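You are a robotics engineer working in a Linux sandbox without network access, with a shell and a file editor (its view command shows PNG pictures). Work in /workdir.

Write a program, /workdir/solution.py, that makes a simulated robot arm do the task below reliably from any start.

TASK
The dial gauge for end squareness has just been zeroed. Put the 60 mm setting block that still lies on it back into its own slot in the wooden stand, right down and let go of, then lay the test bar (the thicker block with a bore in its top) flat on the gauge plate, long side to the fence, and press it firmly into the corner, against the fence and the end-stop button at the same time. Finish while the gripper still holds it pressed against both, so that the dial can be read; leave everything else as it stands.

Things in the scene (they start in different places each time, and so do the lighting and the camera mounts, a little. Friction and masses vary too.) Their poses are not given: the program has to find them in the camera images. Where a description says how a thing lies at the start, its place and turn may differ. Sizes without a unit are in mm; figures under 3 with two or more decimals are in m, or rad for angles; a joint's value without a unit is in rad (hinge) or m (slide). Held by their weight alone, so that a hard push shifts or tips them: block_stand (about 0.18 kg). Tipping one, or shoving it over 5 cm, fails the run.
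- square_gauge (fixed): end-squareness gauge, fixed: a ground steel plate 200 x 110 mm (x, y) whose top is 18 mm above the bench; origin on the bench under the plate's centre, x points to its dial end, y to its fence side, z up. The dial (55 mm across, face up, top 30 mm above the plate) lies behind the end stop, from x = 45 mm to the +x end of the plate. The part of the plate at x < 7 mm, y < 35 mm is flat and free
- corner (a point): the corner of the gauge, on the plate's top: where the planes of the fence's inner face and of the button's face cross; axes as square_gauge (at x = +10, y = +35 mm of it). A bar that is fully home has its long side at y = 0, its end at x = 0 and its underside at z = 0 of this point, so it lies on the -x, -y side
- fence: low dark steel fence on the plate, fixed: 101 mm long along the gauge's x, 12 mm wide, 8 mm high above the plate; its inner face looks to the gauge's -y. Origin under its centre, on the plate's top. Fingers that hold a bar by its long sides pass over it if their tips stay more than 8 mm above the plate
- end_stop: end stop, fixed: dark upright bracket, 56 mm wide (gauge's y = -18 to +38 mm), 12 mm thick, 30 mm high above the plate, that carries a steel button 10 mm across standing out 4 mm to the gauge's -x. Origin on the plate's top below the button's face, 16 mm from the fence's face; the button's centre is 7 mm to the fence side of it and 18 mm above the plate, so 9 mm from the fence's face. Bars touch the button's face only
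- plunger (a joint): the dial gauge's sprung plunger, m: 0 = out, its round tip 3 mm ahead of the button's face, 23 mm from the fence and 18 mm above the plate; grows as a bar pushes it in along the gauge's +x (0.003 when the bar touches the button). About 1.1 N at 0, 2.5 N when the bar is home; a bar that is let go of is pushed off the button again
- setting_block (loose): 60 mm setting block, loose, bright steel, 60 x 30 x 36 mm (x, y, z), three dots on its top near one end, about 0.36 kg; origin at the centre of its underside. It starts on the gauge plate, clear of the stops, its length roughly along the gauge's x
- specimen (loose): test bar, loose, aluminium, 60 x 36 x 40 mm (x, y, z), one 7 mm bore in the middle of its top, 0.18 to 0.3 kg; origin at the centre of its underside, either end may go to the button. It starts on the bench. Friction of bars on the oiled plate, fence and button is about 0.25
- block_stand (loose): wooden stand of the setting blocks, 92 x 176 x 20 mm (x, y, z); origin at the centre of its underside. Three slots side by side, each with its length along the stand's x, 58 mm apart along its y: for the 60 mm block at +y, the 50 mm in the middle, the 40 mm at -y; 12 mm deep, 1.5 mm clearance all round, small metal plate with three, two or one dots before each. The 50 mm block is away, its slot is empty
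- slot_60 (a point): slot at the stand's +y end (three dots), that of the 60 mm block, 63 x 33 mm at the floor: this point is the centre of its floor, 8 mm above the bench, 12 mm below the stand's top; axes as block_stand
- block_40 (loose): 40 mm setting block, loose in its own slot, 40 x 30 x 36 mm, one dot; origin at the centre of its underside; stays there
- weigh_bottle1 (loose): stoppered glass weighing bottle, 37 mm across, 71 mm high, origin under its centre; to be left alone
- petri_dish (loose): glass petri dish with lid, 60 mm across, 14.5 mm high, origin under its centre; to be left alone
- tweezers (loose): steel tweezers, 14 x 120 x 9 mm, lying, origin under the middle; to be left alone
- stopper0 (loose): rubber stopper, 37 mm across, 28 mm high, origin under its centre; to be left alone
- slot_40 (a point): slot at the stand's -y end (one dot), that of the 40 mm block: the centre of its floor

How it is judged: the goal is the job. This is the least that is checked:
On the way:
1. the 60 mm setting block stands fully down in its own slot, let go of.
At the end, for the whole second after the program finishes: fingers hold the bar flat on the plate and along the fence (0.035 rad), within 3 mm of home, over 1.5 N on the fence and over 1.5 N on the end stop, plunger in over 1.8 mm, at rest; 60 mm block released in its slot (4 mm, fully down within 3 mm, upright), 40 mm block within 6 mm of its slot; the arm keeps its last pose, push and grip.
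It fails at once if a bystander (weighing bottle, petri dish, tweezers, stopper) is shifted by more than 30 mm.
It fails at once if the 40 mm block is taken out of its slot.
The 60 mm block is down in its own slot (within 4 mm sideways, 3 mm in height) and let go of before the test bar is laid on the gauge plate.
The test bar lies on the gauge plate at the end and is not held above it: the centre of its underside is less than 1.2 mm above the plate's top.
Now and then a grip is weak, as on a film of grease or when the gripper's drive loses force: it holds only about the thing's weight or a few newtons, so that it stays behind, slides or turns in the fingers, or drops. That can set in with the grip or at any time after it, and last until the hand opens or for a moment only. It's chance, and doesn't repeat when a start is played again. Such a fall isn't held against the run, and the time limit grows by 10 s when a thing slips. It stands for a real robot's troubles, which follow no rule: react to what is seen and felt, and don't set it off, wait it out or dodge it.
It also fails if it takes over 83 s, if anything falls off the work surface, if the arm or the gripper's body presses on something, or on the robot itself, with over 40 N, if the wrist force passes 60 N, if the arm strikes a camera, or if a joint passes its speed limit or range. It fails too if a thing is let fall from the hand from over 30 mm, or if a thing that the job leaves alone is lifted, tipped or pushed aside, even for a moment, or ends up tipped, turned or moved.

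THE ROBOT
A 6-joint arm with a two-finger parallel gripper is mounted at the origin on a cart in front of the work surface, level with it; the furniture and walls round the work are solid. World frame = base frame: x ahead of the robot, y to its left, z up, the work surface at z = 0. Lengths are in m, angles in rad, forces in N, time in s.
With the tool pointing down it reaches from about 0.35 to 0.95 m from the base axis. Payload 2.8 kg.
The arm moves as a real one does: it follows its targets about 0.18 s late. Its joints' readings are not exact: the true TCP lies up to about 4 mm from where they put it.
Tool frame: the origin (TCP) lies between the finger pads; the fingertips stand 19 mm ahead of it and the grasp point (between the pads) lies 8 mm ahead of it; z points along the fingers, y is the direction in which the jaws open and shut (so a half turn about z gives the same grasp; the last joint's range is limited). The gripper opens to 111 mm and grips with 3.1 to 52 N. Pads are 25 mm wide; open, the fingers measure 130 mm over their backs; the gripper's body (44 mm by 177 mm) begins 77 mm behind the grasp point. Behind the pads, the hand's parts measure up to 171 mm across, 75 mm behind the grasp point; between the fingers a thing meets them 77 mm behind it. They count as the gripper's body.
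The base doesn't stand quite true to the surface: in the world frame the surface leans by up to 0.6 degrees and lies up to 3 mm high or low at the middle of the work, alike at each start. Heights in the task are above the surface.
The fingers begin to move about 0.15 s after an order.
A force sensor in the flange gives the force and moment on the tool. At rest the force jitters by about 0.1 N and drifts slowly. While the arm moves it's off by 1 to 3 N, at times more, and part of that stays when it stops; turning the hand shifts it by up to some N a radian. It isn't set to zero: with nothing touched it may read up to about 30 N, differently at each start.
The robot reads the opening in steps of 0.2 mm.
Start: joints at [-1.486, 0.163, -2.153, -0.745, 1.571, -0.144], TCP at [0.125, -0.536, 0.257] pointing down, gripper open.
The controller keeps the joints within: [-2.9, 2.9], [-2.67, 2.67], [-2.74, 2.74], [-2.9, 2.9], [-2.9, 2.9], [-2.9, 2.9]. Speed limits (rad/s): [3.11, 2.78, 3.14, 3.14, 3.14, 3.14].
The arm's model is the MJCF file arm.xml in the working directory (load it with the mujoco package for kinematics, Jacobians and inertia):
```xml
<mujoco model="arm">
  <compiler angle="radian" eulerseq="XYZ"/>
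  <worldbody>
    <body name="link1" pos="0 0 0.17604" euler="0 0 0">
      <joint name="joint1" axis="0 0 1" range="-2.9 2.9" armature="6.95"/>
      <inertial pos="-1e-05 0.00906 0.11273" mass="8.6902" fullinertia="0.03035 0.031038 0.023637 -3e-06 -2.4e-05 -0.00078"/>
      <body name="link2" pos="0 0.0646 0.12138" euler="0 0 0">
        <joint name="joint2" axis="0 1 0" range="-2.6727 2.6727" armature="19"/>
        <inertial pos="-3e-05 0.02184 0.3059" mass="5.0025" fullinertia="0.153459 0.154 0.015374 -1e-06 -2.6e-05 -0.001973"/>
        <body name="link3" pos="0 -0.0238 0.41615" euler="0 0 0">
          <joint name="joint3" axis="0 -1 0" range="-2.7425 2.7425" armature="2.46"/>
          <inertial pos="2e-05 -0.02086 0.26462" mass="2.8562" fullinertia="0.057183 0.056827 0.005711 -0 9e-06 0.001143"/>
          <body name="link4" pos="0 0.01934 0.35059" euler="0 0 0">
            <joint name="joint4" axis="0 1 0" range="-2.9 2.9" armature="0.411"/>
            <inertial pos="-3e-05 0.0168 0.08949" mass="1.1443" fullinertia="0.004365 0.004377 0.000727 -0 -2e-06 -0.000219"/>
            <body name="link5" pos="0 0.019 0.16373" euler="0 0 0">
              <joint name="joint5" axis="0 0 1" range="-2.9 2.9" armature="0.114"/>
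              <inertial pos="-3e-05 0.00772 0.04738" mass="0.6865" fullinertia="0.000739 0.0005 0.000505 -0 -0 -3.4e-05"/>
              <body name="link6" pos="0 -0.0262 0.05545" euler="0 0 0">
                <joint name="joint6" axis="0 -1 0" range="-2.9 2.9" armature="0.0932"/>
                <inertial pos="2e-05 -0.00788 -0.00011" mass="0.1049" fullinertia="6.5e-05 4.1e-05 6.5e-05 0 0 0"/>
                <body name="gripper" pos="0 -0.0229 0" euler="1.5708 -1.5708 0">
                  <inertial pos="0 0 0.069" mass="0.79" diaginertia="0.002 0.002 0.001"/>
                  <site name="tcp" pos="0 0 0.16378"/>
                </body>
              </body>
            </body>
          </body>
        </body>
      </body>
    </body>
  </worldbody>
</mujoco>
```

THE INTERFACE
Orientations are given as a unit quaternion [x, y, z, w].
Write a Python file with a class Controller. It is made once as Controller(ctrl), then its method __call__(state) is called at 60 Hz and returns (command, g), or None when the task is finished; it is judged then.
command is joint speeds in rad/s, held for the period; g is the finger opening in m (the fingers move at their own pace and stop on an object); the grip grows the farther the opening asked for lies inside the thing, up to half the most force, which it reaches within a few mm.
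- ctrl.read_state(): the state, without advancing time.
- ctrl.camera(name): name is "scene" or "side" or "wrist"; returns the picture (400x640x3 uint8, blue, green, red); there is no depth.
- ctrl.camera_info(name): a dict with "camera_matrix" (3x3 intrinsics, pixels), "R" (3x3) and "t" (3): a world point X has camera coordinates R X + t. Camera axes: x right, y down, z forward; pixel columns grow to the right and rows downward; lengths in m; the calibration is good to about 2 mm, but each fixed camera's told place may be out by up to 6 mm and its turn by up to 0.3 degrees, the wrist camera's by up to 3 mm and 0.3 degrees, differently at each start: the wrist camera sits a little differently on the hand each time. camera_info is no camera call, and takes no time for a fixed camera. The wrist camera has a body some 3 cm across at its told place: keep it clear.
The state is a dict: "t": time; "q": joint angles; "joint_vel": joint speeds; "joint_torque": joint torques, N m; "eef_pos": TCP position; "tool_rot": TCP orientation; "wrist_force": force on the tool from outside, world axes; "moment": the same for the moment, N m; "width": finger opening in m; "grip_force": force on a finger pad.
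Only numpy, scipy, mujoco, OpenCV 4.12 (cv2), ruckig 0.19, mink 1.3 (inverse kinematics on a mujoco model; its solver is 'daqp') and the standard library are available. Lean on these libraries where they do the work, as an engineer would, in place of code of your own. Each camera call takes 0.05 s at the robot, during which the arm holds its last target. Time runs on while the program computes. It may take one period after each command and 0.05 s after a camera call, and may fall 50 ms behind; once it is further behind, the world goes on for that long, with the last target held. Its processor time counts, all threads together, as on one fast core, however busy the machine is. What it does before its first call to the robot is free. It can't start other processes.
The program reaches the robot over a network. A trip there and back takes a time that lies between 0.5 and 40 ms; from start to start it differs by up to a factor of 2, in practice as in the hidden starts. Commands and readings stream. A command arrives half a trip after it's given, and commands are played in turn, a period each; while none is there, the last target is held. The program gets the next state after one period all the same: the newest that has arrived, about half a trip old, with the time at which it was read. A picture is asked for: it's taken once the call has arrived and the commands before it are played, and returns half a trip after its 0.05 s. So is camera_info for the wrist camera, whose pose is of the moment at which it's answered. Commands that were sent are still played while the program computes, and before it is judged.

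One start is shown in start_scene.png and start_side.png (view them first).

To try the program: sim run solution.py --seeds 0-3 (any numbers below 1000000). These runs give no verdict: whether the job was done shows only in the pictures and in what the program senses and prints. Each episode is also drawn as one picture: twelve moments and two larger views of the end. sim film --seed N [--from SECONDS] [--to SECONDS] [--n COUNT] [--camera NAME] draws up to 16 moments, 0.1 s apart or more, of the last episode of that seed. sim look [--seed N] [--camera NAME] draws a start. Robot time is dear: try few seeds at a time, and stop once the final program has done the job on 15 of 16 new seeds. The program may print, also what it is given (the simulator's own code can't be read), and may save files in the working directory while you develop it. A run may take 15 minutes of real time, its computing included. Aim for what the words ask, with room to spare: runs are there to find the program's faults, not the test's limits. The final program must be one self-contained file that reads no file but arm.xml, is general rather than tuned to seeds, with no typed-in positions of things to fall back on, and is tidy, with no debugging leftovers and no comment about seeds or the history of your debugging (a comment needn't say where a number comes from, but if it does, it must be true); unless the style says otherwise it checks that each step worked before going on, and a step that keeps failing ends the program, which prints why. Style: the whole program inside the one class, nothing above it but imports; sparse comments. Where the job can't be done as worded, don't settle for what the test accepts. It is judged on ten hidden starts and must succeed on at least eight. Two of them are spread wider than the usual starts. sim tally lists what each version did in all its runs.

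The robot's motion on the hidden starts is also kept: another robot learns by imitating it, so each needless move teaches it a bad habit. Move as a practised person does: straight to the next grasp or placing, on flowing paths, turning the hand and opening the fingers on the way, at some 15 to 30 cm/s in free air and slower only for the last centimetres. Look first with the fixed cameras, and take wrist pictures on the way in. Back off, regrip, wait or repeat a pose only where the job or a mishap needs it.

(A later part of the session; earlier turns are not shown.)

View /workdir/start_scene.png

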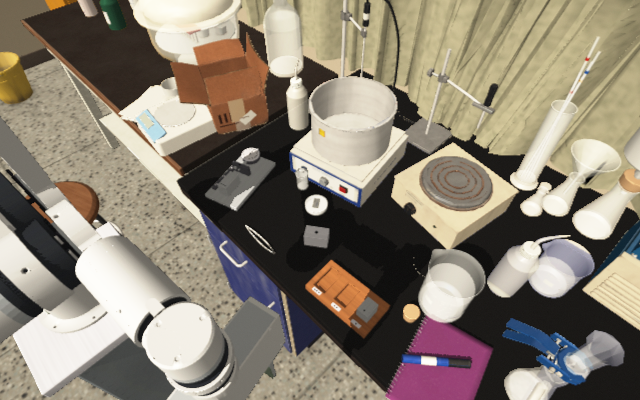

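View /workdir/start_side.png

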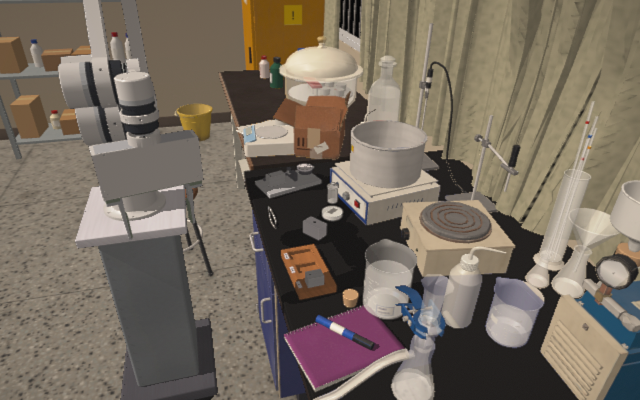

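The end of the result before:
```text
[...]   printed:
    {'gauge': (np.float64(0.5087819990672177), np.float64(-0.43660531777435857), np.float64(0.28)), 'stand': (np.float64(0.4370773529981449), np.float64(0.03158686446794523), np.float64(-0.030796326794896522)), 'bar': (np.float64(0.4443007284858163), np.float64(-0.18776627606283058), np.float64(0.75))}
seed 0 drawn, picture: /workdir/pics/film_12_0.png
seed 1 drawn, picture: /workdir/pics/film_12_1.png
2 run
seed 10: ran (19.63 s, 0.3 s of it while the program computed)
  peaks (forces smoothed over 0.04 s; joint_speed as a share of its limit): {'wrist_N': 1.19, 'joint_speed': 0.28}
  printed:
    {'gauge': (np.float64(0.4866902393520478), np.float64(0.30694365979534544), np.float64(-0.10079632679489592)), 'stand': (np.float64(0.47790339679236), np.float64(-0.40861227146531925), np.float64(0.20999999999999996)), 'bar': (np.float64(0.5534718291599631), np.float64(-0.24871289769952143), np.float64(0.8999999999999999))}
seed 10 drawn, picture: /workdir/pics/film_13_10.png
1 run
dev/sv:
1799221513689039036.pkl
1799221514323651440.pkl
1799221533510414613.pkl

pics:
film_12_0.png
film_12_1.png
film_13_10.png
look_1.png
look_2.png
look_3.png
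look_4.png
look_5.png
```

```bash
cd /workdir; cat > dev/v.py <<'E'
import cv2,numpy as np,pickle,glob
fs=sorted(glob.glob('dev/sv/*'))
for k,f in enumerate(fs[:2]):
    d=pickle.load(open(f,'rb'));P=[p for p in d['pics'] if p['tag']!='start']
    for p in P: print(p['tag'],p['a']['t'],p['b']['t'],p['c']['t'],p['a']['eef_pos'].round(4),p['b']['eef_pos'].round(4))
    cv2.imwrite(f'dev/s{k}.png',np.vstack([np.hstack([P[4*r+c]['im'] for c in (0,1,3)]) for r in range(3)]))
E
python dev/v.py
```

View /workdir/dev/s0.png

View /workdir/dev/s1.png

View /workdir/pics/film_12_0.png

```text
gauge_lat 3.3333 3.4 3.4167 [ 0.4609 -0.0062  0.1612] [0.461 0.002 0.161]
gauge_hi 4.1667 4.2333 4.25 [0.4617 0.0448 0.161 ] [0.4617 0.0448 0.161 ]
gauge_down 4.6833 4.7417 4.7583 [0.4663 0.0444 0.1516] [0.4666 0.0444 0.1437]
gauge_lo 5.5083 5.575 5.5833 [0.4617 0.045  0.0955] [0.4615 0.0452 0.0955]
stand_lat 8.7 8.7667 8.775 [ 0.4128 -0.3149  0.1591] [ 0.4115 -0.3061  0.1568]
stand_hi 9.525 9.5917 9.6083 [ 0.4135 -0.2612  0.1604] [ 0.4134 -0.2612  0.1604]
stand_down 10.0417 10.1083 10.125 [ 0.4154 -0.263   0.1537] [ 0.4154 -0.263   0.1442]
stand_lo 10.875 10.9333 10.95 [ 0.4139 -0.2616  0.097 ] [ 0.414  -0.2616  0.097 ]
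bar_lat 13.1 13.1667 13.175 [ 0.5423 -0.3206  0.1598] [ 0.5411 -0.3116  0.157 ]
bar_hi 13.925 13.9917 14.0 [ 0.5411 -0.2691  0.1605] [ 0.5411 -0.2691  0.1605]
bar_down 14.4333 14.5 14.5083 [ 0.5431 -0.2704  0.1542] [ 0.5428 -0.2702  0.1439]
bar_lo 15.2583 15.325 15.3417 [ 0.5412 -0.2692  0.0961] [ 0.5413 -0.2692  0.0961]
gauge_lat 2.725 2.7917 2.8167 [ 0.4693 -0.495   0.1581] [ 0.4689 -0.4862  0.1567]
gauge_hi 3.5667 3.6333 3.6583 [ 0.4692 -0.4434  0.1606] [ 0.4692 -0.4434  0.1606]
gauge_down 4.0917 4.1583 4.175 [ 0.4707 -0.4451  0.1543] [ 0.4704 -0.4448  0.1437]
gauge_lo 4.925 5.0 5.0167 [ 0.4692 -0.4434  0.0958] [ 0.4692 -0.4434  0.0958]
stand_lat 8.55 8.625 8.6417 [0.4391 0.0386 0.1608] [0.4381 0.0479 0.1608]
stand_hi 9.3917 9.4667 9.4833 [0.4395 0.0894 0.1607] [0.4395 0.0894 0.1606]
stand_down 9.9167 9.9917 10.0083 [0.4444 0.0895 0.1513] [0.4445 0.0895 0.1407]
stand_lo 10.7583 10.825 10.85 [0.4398 0.0896 0.0954] [0.4397 0.0899 0.0954]
bar_lat 13.85 13.9167 13.9417 [ 0.4451 -0.2422  0.1603] [ 0.4436 -0.2335  0.1574]
bar_hi 14.6917 14.7583 14.7833 [ 0.4447 -0.1882  0.1604] [ 0.4447 -0.1882  0.1604]
bar_down 15.2167 15.2833 15.3083 [ 0.447  -0.1897  0.1537] [ 0.447  -0.1897  0.1442]
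bar_lo 16.0583 16.125 16.15 [ 0.4452 -0.1886  0.097 ] [ 0.4453 -0.1885  0.097 ]
```

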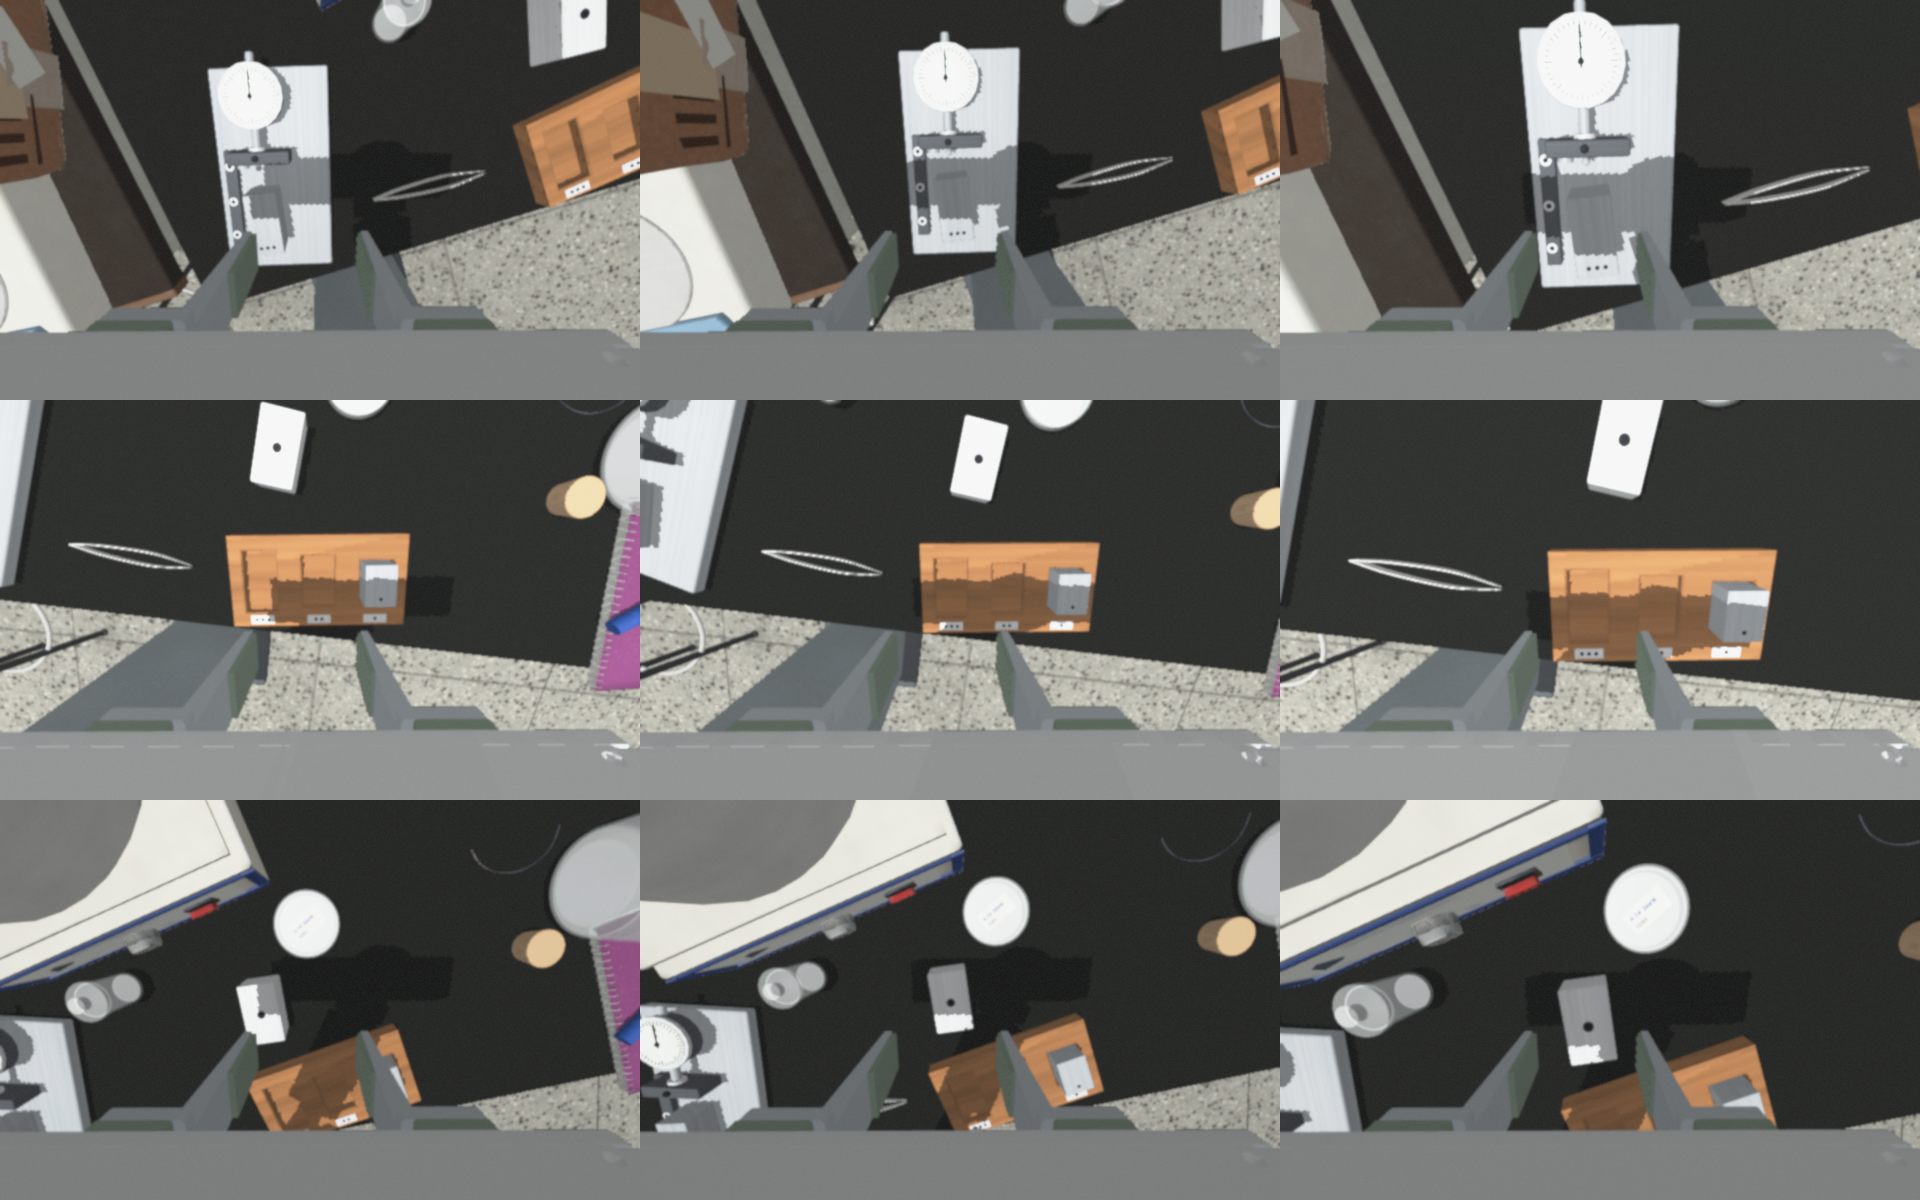

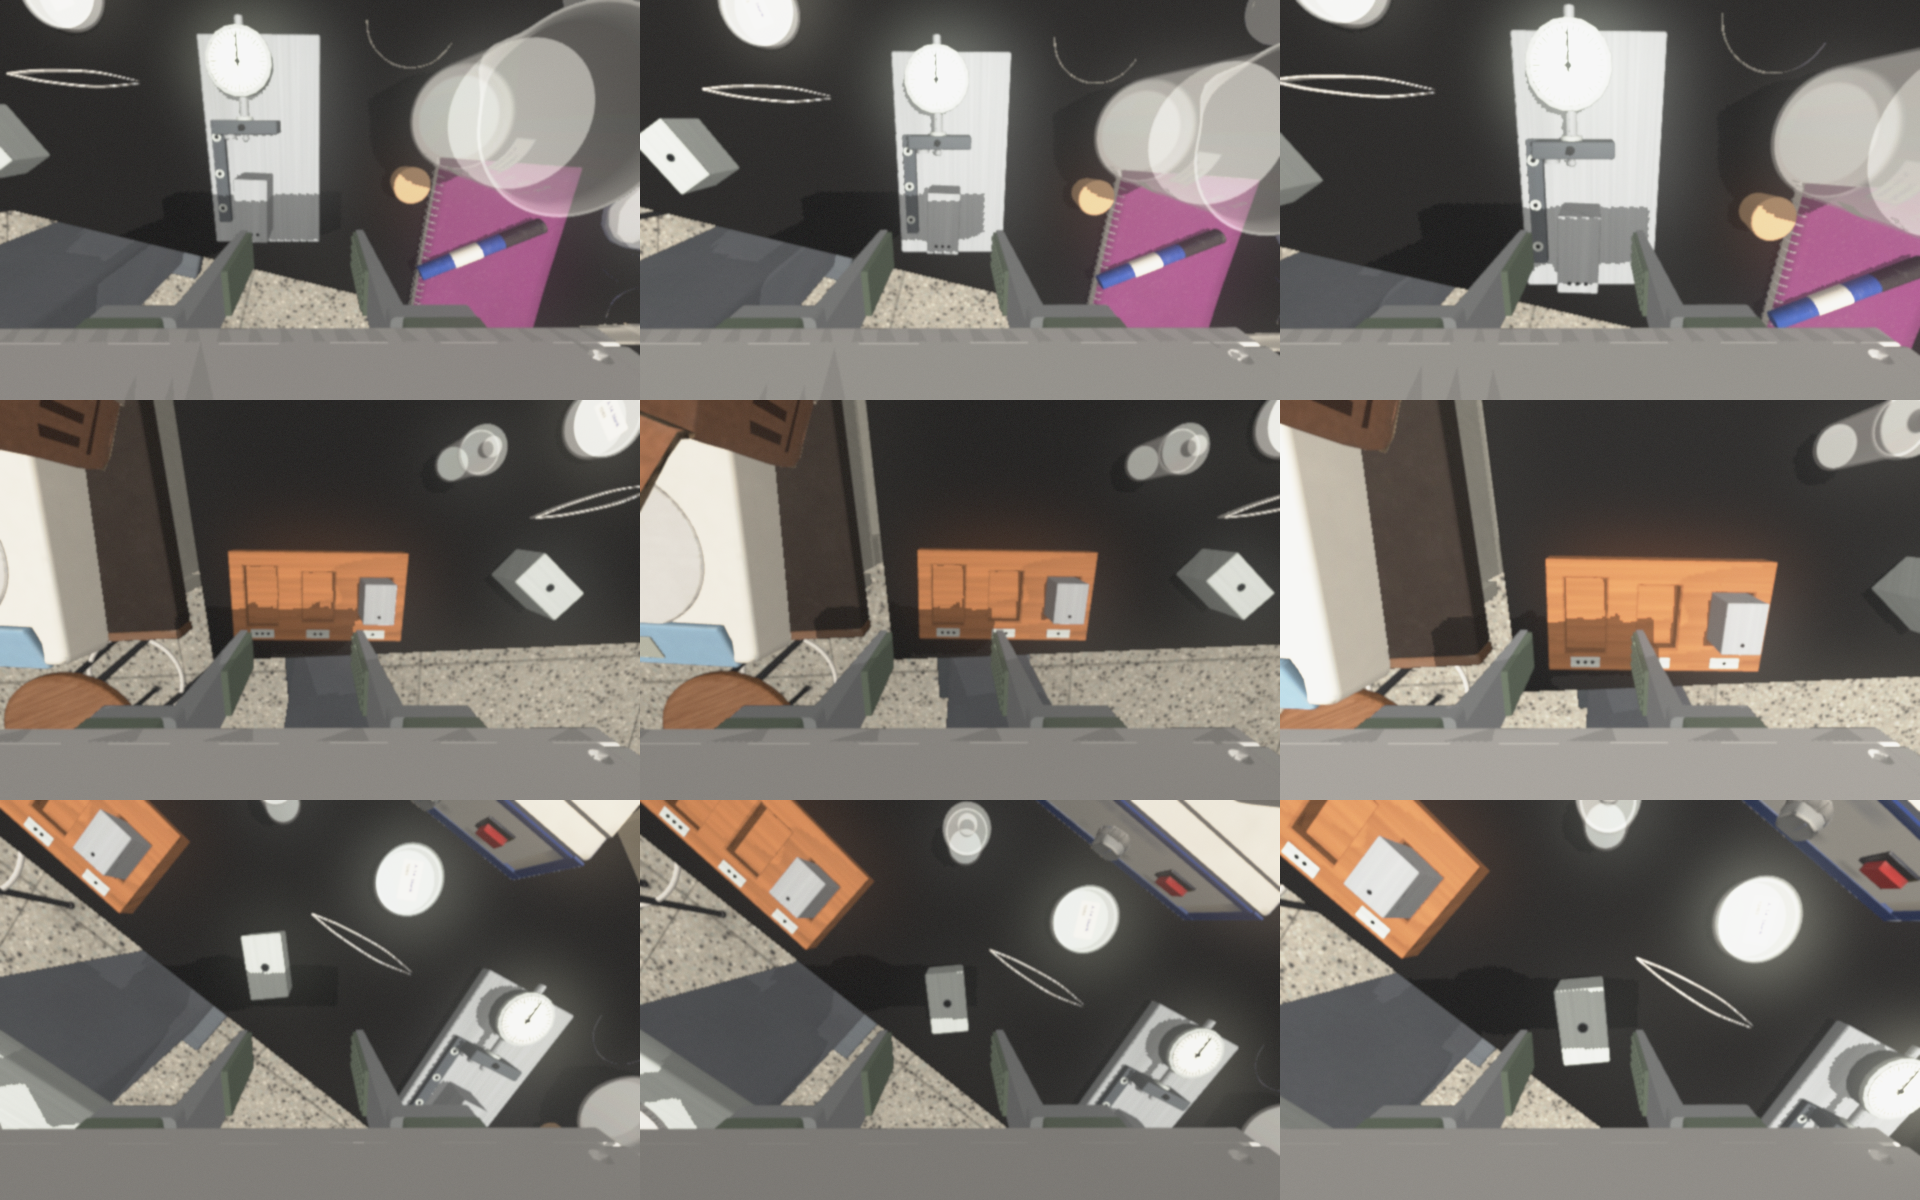

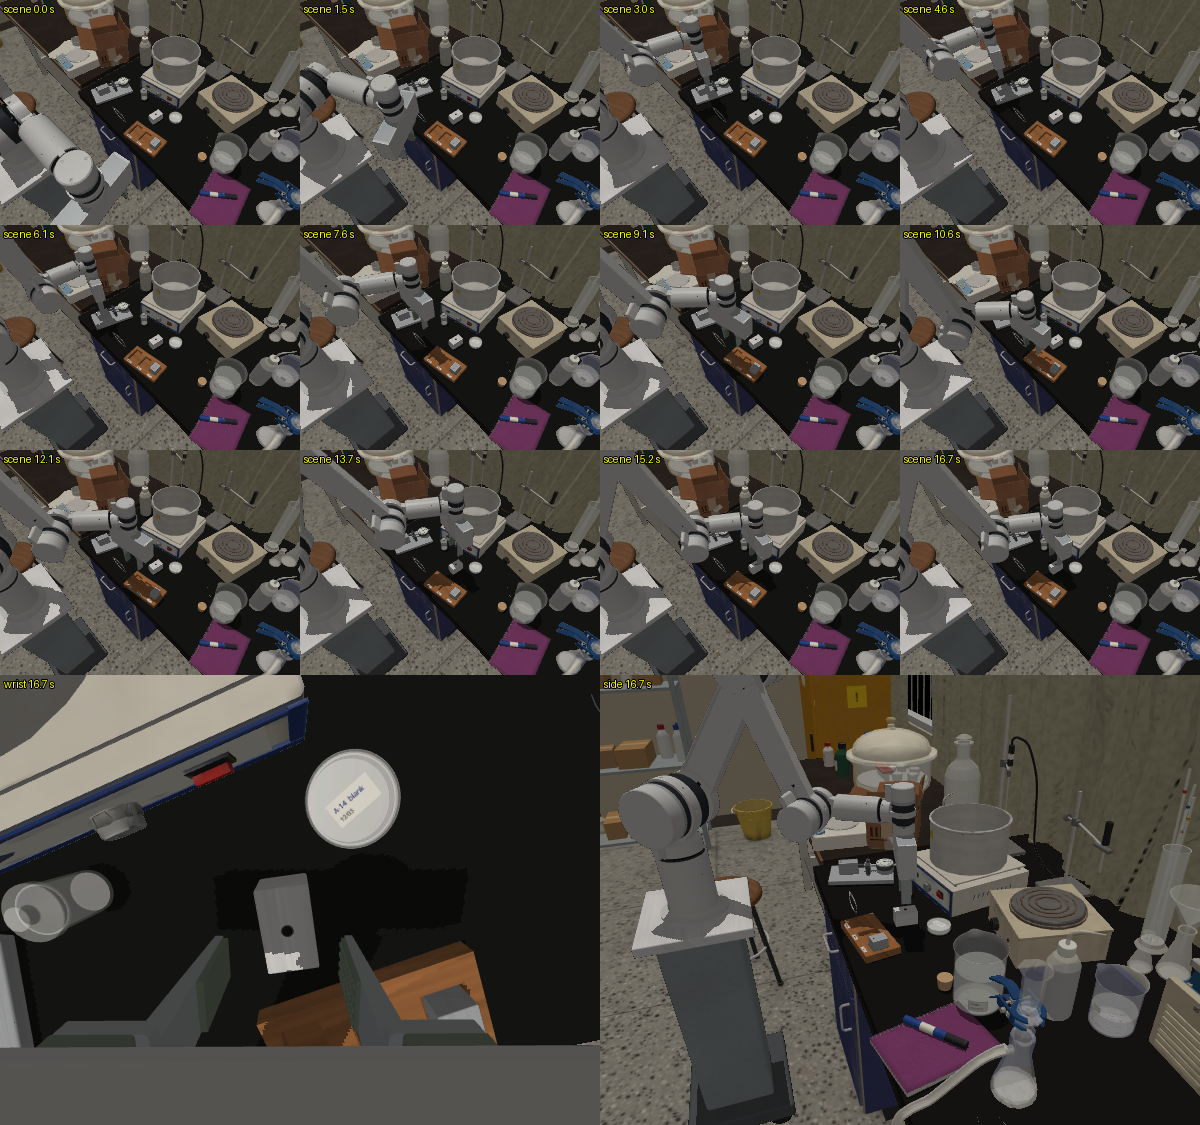

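```bash
cd /workdir; cat > dev/v.py <<'E'
import cv2,numpy as np,pickle,glob
fs=sorted(glob.glob('dev/sv/*'))
rows=[]
for k,f in enumerate(fs[:2]):
    d=pickle.load(open(f,'rb'));P=[p for p in d['pics'] if p['tag']!='start']
    rows.append(np.hstack([cv2.resize(P[c]['im'][120:300,200:380],None,fx=3.5,fy=3.5,interpolation=cv2.INTER_CUBIC) for c in (0,3,7)]))
cv2.imwrite('dev/a.png',np.vstack(rows))
d=pickle.load(open(fs[0],'rb'));L=d['log']
t=np.array([l[0]['t'] for l in L]);q=np.array([l[0]['q'] for l in L]);qc=np.array([l[2] for l in L]);p=np.array([l[1] for l in L]);e=np.array([l[0]['eef_pos'] for l in L]);F=np.array([l[0]['wrist_force'] for l in L])
np.set_printoptions(precision=4,suppress=True,linewidth=200)
for i in range(0,330,6): print(t[i],p[i,:3],(e[i]-p[i,:3])*1000,(q[i]-qc[i])*1000,(F[i]-F[0]).round(1),L[i][0]['width'])
from scipy.optimize import least_squares
from scipy.signal import lsim
n=150
for j in range(6):
    def f(x):
        u=np.interp(t[:n]-x[0],t[:n],qc[:n,j])-qc[0,j]
        _,y,_=lsim(([1],[x[2]**2,x[1],1]),u,np.arange(n)/60)
        return y+qc[0,j]-q[:n,j]
    r=least_squares(f,[.05,.1,.03]);print(j,r.x,r.x[0]+r.x[1],np.std(r.fun))
E
python dev/v.py; python -c "import matplotlib"
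```

View /workdir/dev/a.png

```text
0.0 [ 0.1247 -0.5352  0.2568] [-0.0025 -0.0039  0.0007] [-0.0066  0.0424  1.4276  2.9986  0.0064  0.0049] [0. 0. 0.] 0.111033
0.4667 [ 0.1256 -0.5339  0.2566] [-0.849  -1.3206  0.2425] [-1.7678  1.8923  4.7116  4.4413  0.0127  0.8658] [-0.2  0.   0.2] 0.111033
0.5667 [ 0.1301 -0.5269  0.2553] [-5.3768 -8.3208  1.5439] [-11.2932  11.6148  21.985   11.9926   0.0046   5.22  ] [-0.1 -0.5 -0.1] 0.1095
0.6667 [ 0.1397 -0.512   0.2525] [-14.8083 -23.1237   4.752 ] [-31.9219  30.8533  56.8442  25.8996  -0.0065  13.6964] [-0.6 -0.5  0.6] 0.09964500000000001
0.7667 [ 0.1539 -0.49    0.2484] [-24.7756 -38.0881   7.2348] [-55.8851  50.1534  88.5838  37.2032  -0.0199  18.8153] [-2.5 -0.9  1.3] 0.08760000000000001
0.8667 [ 0.17   -0.4651  0.2438] [-30.9499 -47.4133   8.5705] [-74.5434  60.2441 105.658   45.4914  -0.0091  19.8396] [-1.3 -1.2 -0.9] 0.075336
0.9667 [ 0.1861 -0.4401  0.2391] [-33.4042 -52.0605  10.0497] [-86.9861  60.9645 109.723   47.7465  -0.0005  16.2976] [-2.1 -1.  -1.2] 0.06351
1.0667 [ 0.2023 -0.4151  0.2345] [-33.9391 -53.6354  10.9297] [-95.9529  56.5821 105.8839  47.2332   0.0077  10.2418] [-1.2  1.3 -0. ] 0.060444000000000005
1.1667 [ 0.2184 -0.3901  0.2298] [-33.9022 -54.1569  11.3971] [-104.0379   50.2294   99.143    46.0538    0.013     3.02  ] [-0.8  0.1 -0.9] 0.060006000000000004
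1.2667 [ 0.2345 -0.3651  0.2252] [-33.7827 -54.3663  11.5545] [-112.2083   42.8476   91.2694   45.1948    0.0113   -4.7767] [-1.9  0.4 -0.3] 0.060006000000000004
1.3667 [ 0.2507 -0.3401  0.2205] [-33.646  -54.4917  11.6162] [-120.5041   34.2498   82.7751   45.0398    0.0037  -14.3841] [-2.   2.5 -1.3] 0.060006000000000004
1.4667 [ 0.2668 -0.3151  0.2159] [-33.4955 -54.5871  11.6696] [-128.751    24.2295   73.7841   45.7964    0.0098  -24.406 ] [-1.9  0.1 -0.4] 0.060006000000000004
1.5667 [ 0.283  -0.2901  0.2112] [-33.3421 -54.682   11.727 ] [-136.721    12.8009   64.3247   47.458     0.0117  -32.265 ] [-3.2  0.2 -0.3] 0.060006000000000004
1.6667 [ 0.2991 -0.2651  0.2066] [-33.1755 -54.7752  11.7931] [-144.0832    0.1051   54.4017   49.9021    0.0061  -39.5172] [-1.9 -0.4 -0.1] 0.060006000000000004
1.7667 [ 0.3153 -0.2401  0.2019] [-32.9985 -54.8636  11.8627] [-150.5192  -13.5117   43.9851   52.7673    0.0079  -45.866 ] [-2.8  1.5 -1.3] 0.060006000000000004
1.8667 [ 0.3314 -0.2151  0.1973] [-32.7354 -55.0744  12.8788] [-155.7418  -30.0909   32.9915   55.7211    0.0086  -51.0144] [-2.3 -0.  -0.8] 0.060006000000000004
1.9667 [ 0.3475 -0.1901  0.1926] [-32.1371 -55.5941  15.2199] [-159.3878  -49.3888   21.644    57.463     0.0065  -54.6791] [-1.8 -1.  -0.3] 0.060006000000000004
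2.0667 [ 0.3637 -0.1651  0.188 ] [-31.789  -55.722   15.8377] [-161.325   -63.5082    9.7865   58.1105    0.0089  -56.6767] [-3.2 -1.3 -1.1] 0.060006000000000004
2.1667 [ 0.3798 -0.1401  0.1833] [-31.6109 -55.6613  15.634 ] [-161.473   -73.8715   -2.5139   56.7818    0.0073  -56.9028] [-4.1 -0.4 -0.8] 0.060006000000000004
2.2667 [ 0.396  -0.1151  0.1787] [-31.8361 -55.3012  15.1411] [-159.8563  -82.189   -16.052    52.9384    0.0077  -55.3931] [-3.9 -0.2  1. ] 0.060006000000000004
2.3667 [ 0.4121 -0.0901  0.174 ] [-34.4867 -53.4829  12.758 ] [-156.58    -88.4926  -34.8915   47.053     0.0171  -52.2805] [-5.1 -0.5 -1.5] 0.060006000000000004
2.4667 [ 0.4282 -0.0652  0.1694] [-35.6488 -52.9437  11.8653] [-151.7861  -92.5596  -49.6749   39.3174    0.0107  -47.7696] [-4.  -0.3 -0.2] 0.060006000000000004
2.5667 [ 0.4431 -0.0422  0.1651] [-34.1636 -51.2206  11.7462] [-140.7403  -91.5736  -58.6367   29.126     0.0143  -40.9225] [-3.8 -1.4  0.5] 0.060006000000000004
2.6667 [ 0.4537 -0.0257  0.162 ] [-28.9939 -43.2773  10.2538] [-114.3649  -79.2627  -57.6445   18.2775    0.0239  -30.8641] [-4.3 -0.6 -0.6] 0.060006000000000004
2.7667 [ 0.4593 -0.0171  0.1604] [-20.5472 -29.5927   7.3303] [-76.1163 -56.6605 -44.8483   9.7872   0.0301 -20.0994] [-3.1  1.1 -1.6] 0.060006000000000004
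2.8667 [ 0.4606 -0.015   0.16  ] [-11.7483 -14.8511   4.0152] [-38.1316 -32.1659 -26.8832   4.8629   0.0406 -11.2602] [-4.4 -1.6 -0. ] 0.060006000000000004
2.9667 [ 0.4607 -0.0148  0.16  ] [-5.5452 -5.384   2.082 ] [-14.2632 -15.8274 -13.163    2.2456   0.0397  -5.461 ] [-4.2 -0.4  0.3] 0.060006000000000004
3.0667 [ 0.4607 -0.0121  0.16  ] [-2.1118 -4.6022  1.6032] [-10.9021  -8.1065  -5.4216   0.8486   0.0195  -8.4666] [-3.7 -1.  -0.4] 0.060006000000000004
3.1667 [ 0.4607 -0.0026  0.16  ] [ -0.6852 -12.8358   1.5261] [-28.062   -5.0355  -1.9207   0.4138  -0.0001 -26.2465] [-4.7 -1.9 -1.1] 0.060006000000000004
3.2667 [0.4607 0.0126 0.16  ] [ -0.0385 -24.3103   1.4067] [-52.7757  -3.8896  -1.1632  -0.2055  -0.0115 -49.7451] [-4.4 -2.   0.6] 0.060006000000000004
3.45 [0.4607 0.0285 0.16  ] [  0.4384 -19.5267   0.908 ] [-42.4779  -2.8077  -1.8807  -1.2988   0.0339 -41.0527] [-5.2 -0.9  0.9] 0.060006000000000004
3.55 [0.4607 0.0402 0.16  ] [  0.4644 -21.2122   0.7495] [-46.2291  -3.0962  -3.41    -2.3936   0.0047 -47.7922] [-4.6 -2.1 -1. ] 0.060006000000000004
3.65 [0.4607 0.0446 0.16  ] [  0.7107 -15.85     0.8333] [-34.4934  -2.5921  -2.8484  -2.9272   0.0129 -34.5048] [-5.2 -1.3 -0.8] 0.060006000000000004
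3.75 [0.4607 0.0451 0.16  ] [ 0.8762 -6.7784  0.9358] [-14.6641  -1.4116  -1.0403  -2.978    0.0265 -16.0416] [-4.8 -0.8 -1.2] 0.060006000000000004
3.85 [0.4607 0.0451 0.16  ] [ 0.8903 -1.7122  0.9402] [-3.6017 -0.603   0.0343 -2.9743  0.0232 -5.7959] [-4.7 -1.6  0.1] 0.060006000000000004
3.95 [0.4607 0.0451 0.16  ] [ 0.9427 -0.3744  0.9791] [-0.6687 -0.3878  0.4263 -2.9769  0.0134 -1.862 ] [-5.  -1.3 -0.3] 0.060006000000000004
4.05 [0.4607 0.0451 0.16  ] [ 1.0027 -0.2819  1.0256] [-0.4579 -0.3913  0.5541 -2.9787  0.0149 -0.5354] [-5.  -1.4 -0.4] 0.060006000000000004
4.15 [0.4607 0.0451 0.16  ] [ 1.0234 -0.2853  1.038 ] [-0.4637 -0.3889  0.5921 -2.98    0.0187 -0.1271] [-5.3 -0.9 -0. ] 0.060006000000000004
4.3333 [0.4607 0.0451 0.1592] [ 1.0334 -0.2839  1.8766] [-0.4582 -3.5159  1.3338  0.8745  0.017   0.0206] [-5.  -1.2 -0.1] 0.060006000000000004
4.4333 [0.4607 0.0451 0.1534] [ 1.0258 -0.2842  7.6191] [ -0.454  -25.3342   6.1378  27.571    0.0039   0.0281] [-5.  -1.   0.1] 0.060006000000000004
4.5333 [0.4607 0.0451 0.1403] [ 0.5562 -0.2442 18.7009] [ -0.4448 -71.3738  15.6456  87.0097   0.0068   0.0271] [-5.2 -1.1 -0.7] 0.060006000000000004
4.6333 [0.4607 0.0451 0.1234] [ 4.1927 -0.518  32.517 ] [  -0.4515 -117.38     25.1569  132.8427    0.0146    0.0217] [-4.5 -1.   0.5] 0.060006000000000004
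4.8083 [0.4607 0.0451 0.1077] [ 5.0775 -0.5921 24.7188] [ -0.468  -90.8273  18.887  101.6122   0.0137   0.027 ] [-4.7 -2.3 -0.3] 0.060006000000000004
4.9083 [0.4607 0.0451 0.0979] [ 3.2507 -0.4509 20.8601] [ -0.454  -84.8735  15.702  101.424    0.0035   0.0318] [-4.2 -1.5 -0.7] 0.060006000000000004
5.0083 [0.4607 0.0451 0.0951] [ 4.2958 -0.528  14.7541] [ -0.4568 -55.971   12.65    64.5725   0.0154   0.0266] [-4.1 -1.8 -0.1] 0.060006000000000004
5.1083 [0.4607 0.0451 0.095 ] [ 3.4281 -0.4667  5.148 ] [ -0.4611 -19.9208  10.3945  30.0885   0.0073   0.0218] [-5.7 -1.6 -1.1] 0.060006000000000004
5.2083 [0.4607 0.0451 0.095 ] [ 1.9159 -0.3539  0.1838] [-0.4643 -2.2728  7.0922 11.9574  0.0119  0.0332] [-5.1 -2.  -0.5] 0.060006000000000004
5.3083 [0.4607 0.0451 0.095 ] [ 1.634  -0.3288  0.3206] [-0.453  -0.4149  4.3779  4.3557  0.0065  0.0293] [-4.4 -1.6 -0.5] 0.060006000000000004
5.4083 [0.4607 0.0451 0.095 ] [ 1.3815 -0.3098  0.5488] [-0.452  -0.411   2.8966  1.6278  0.0046  0.0326] [-4.7 -1.  -0.2] 0.060006000000000004
5.5083 [0.4607 0.0451 0.095 ] [ 1.0608 -0.1103  0.5414] [-0.0727 -0.3891  1.9546  0.5498  0.0118  0.0275] [-4.6 -1.7 -0.2] 0.060006000000000004
5.6833 [0.4607 0.0451 0.0963] [ 0.718   0.2881 -0.8266] [ 0.742   5.1541  0.9758 -5.8501  0.011   0.0277] [-4.4 -1.6 -0.1] 0.060006000000000004
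5.7833 [0.4607 0.0451 0.1033] [ 0.6238  0.3003 -7.865 ] [  0.7536  34.5195  -0.473  -36.5151   0.0105   0.0328] [-4.6 -1.7 -0.3] 0.060006000000000004
5.8833 [0.4607 0.0451 0.1174] [  0.807    0.2786 -20.7507] [  0.7373  88.9882  -4.8182 -96.4244   0.007    0.0252] [-3.9 -2.   0.2] 0.060006000000000004
5.9833 [0.4607 0.0451 0.1345] [ -1.4343   0.4431 -33.1829] [   0.7319  130.8485  -13.2231 -138.102     0.0153    0.0306] [-4.4 -0.6 -0.4] 0.060006000000000004
6.0833 [0.4607 0.0451 0.1495] [ -3.4253   0.5924 -36.1933] [   0.7382  136.1641  -23.3732 -150.4151    0.0137    0.0323] [-4.6 -0.3 -1.6] 0.060006000000000004
0 [0.1413 0.0725 0.0072] 0.21381901092157723 0.0007808584322941736
1 [0.1576 0.0719 0.0618] 0.22953408190974 0.002460182426968784
2 [ 0.1334  0.0868 -0.0209] 0.22019796508864672 0.0025695084723636984
3 [ 0.1167  0.0987 -0.0212] 0.2154219324164408 0.0011678636684505457
4 [0.05 0.1  0.03] 0.15000000000000002 1.0845496450093332e-05
5 [ 0.1167  0.1044 -0.0261] 0.22110792392583037 0.0007309659837491148
Traceback (most recent call last):
  File "<string>", line 1, in <module>
    import matplotlib
ModuleNotFoundError: No module named 'matplotlib'
```

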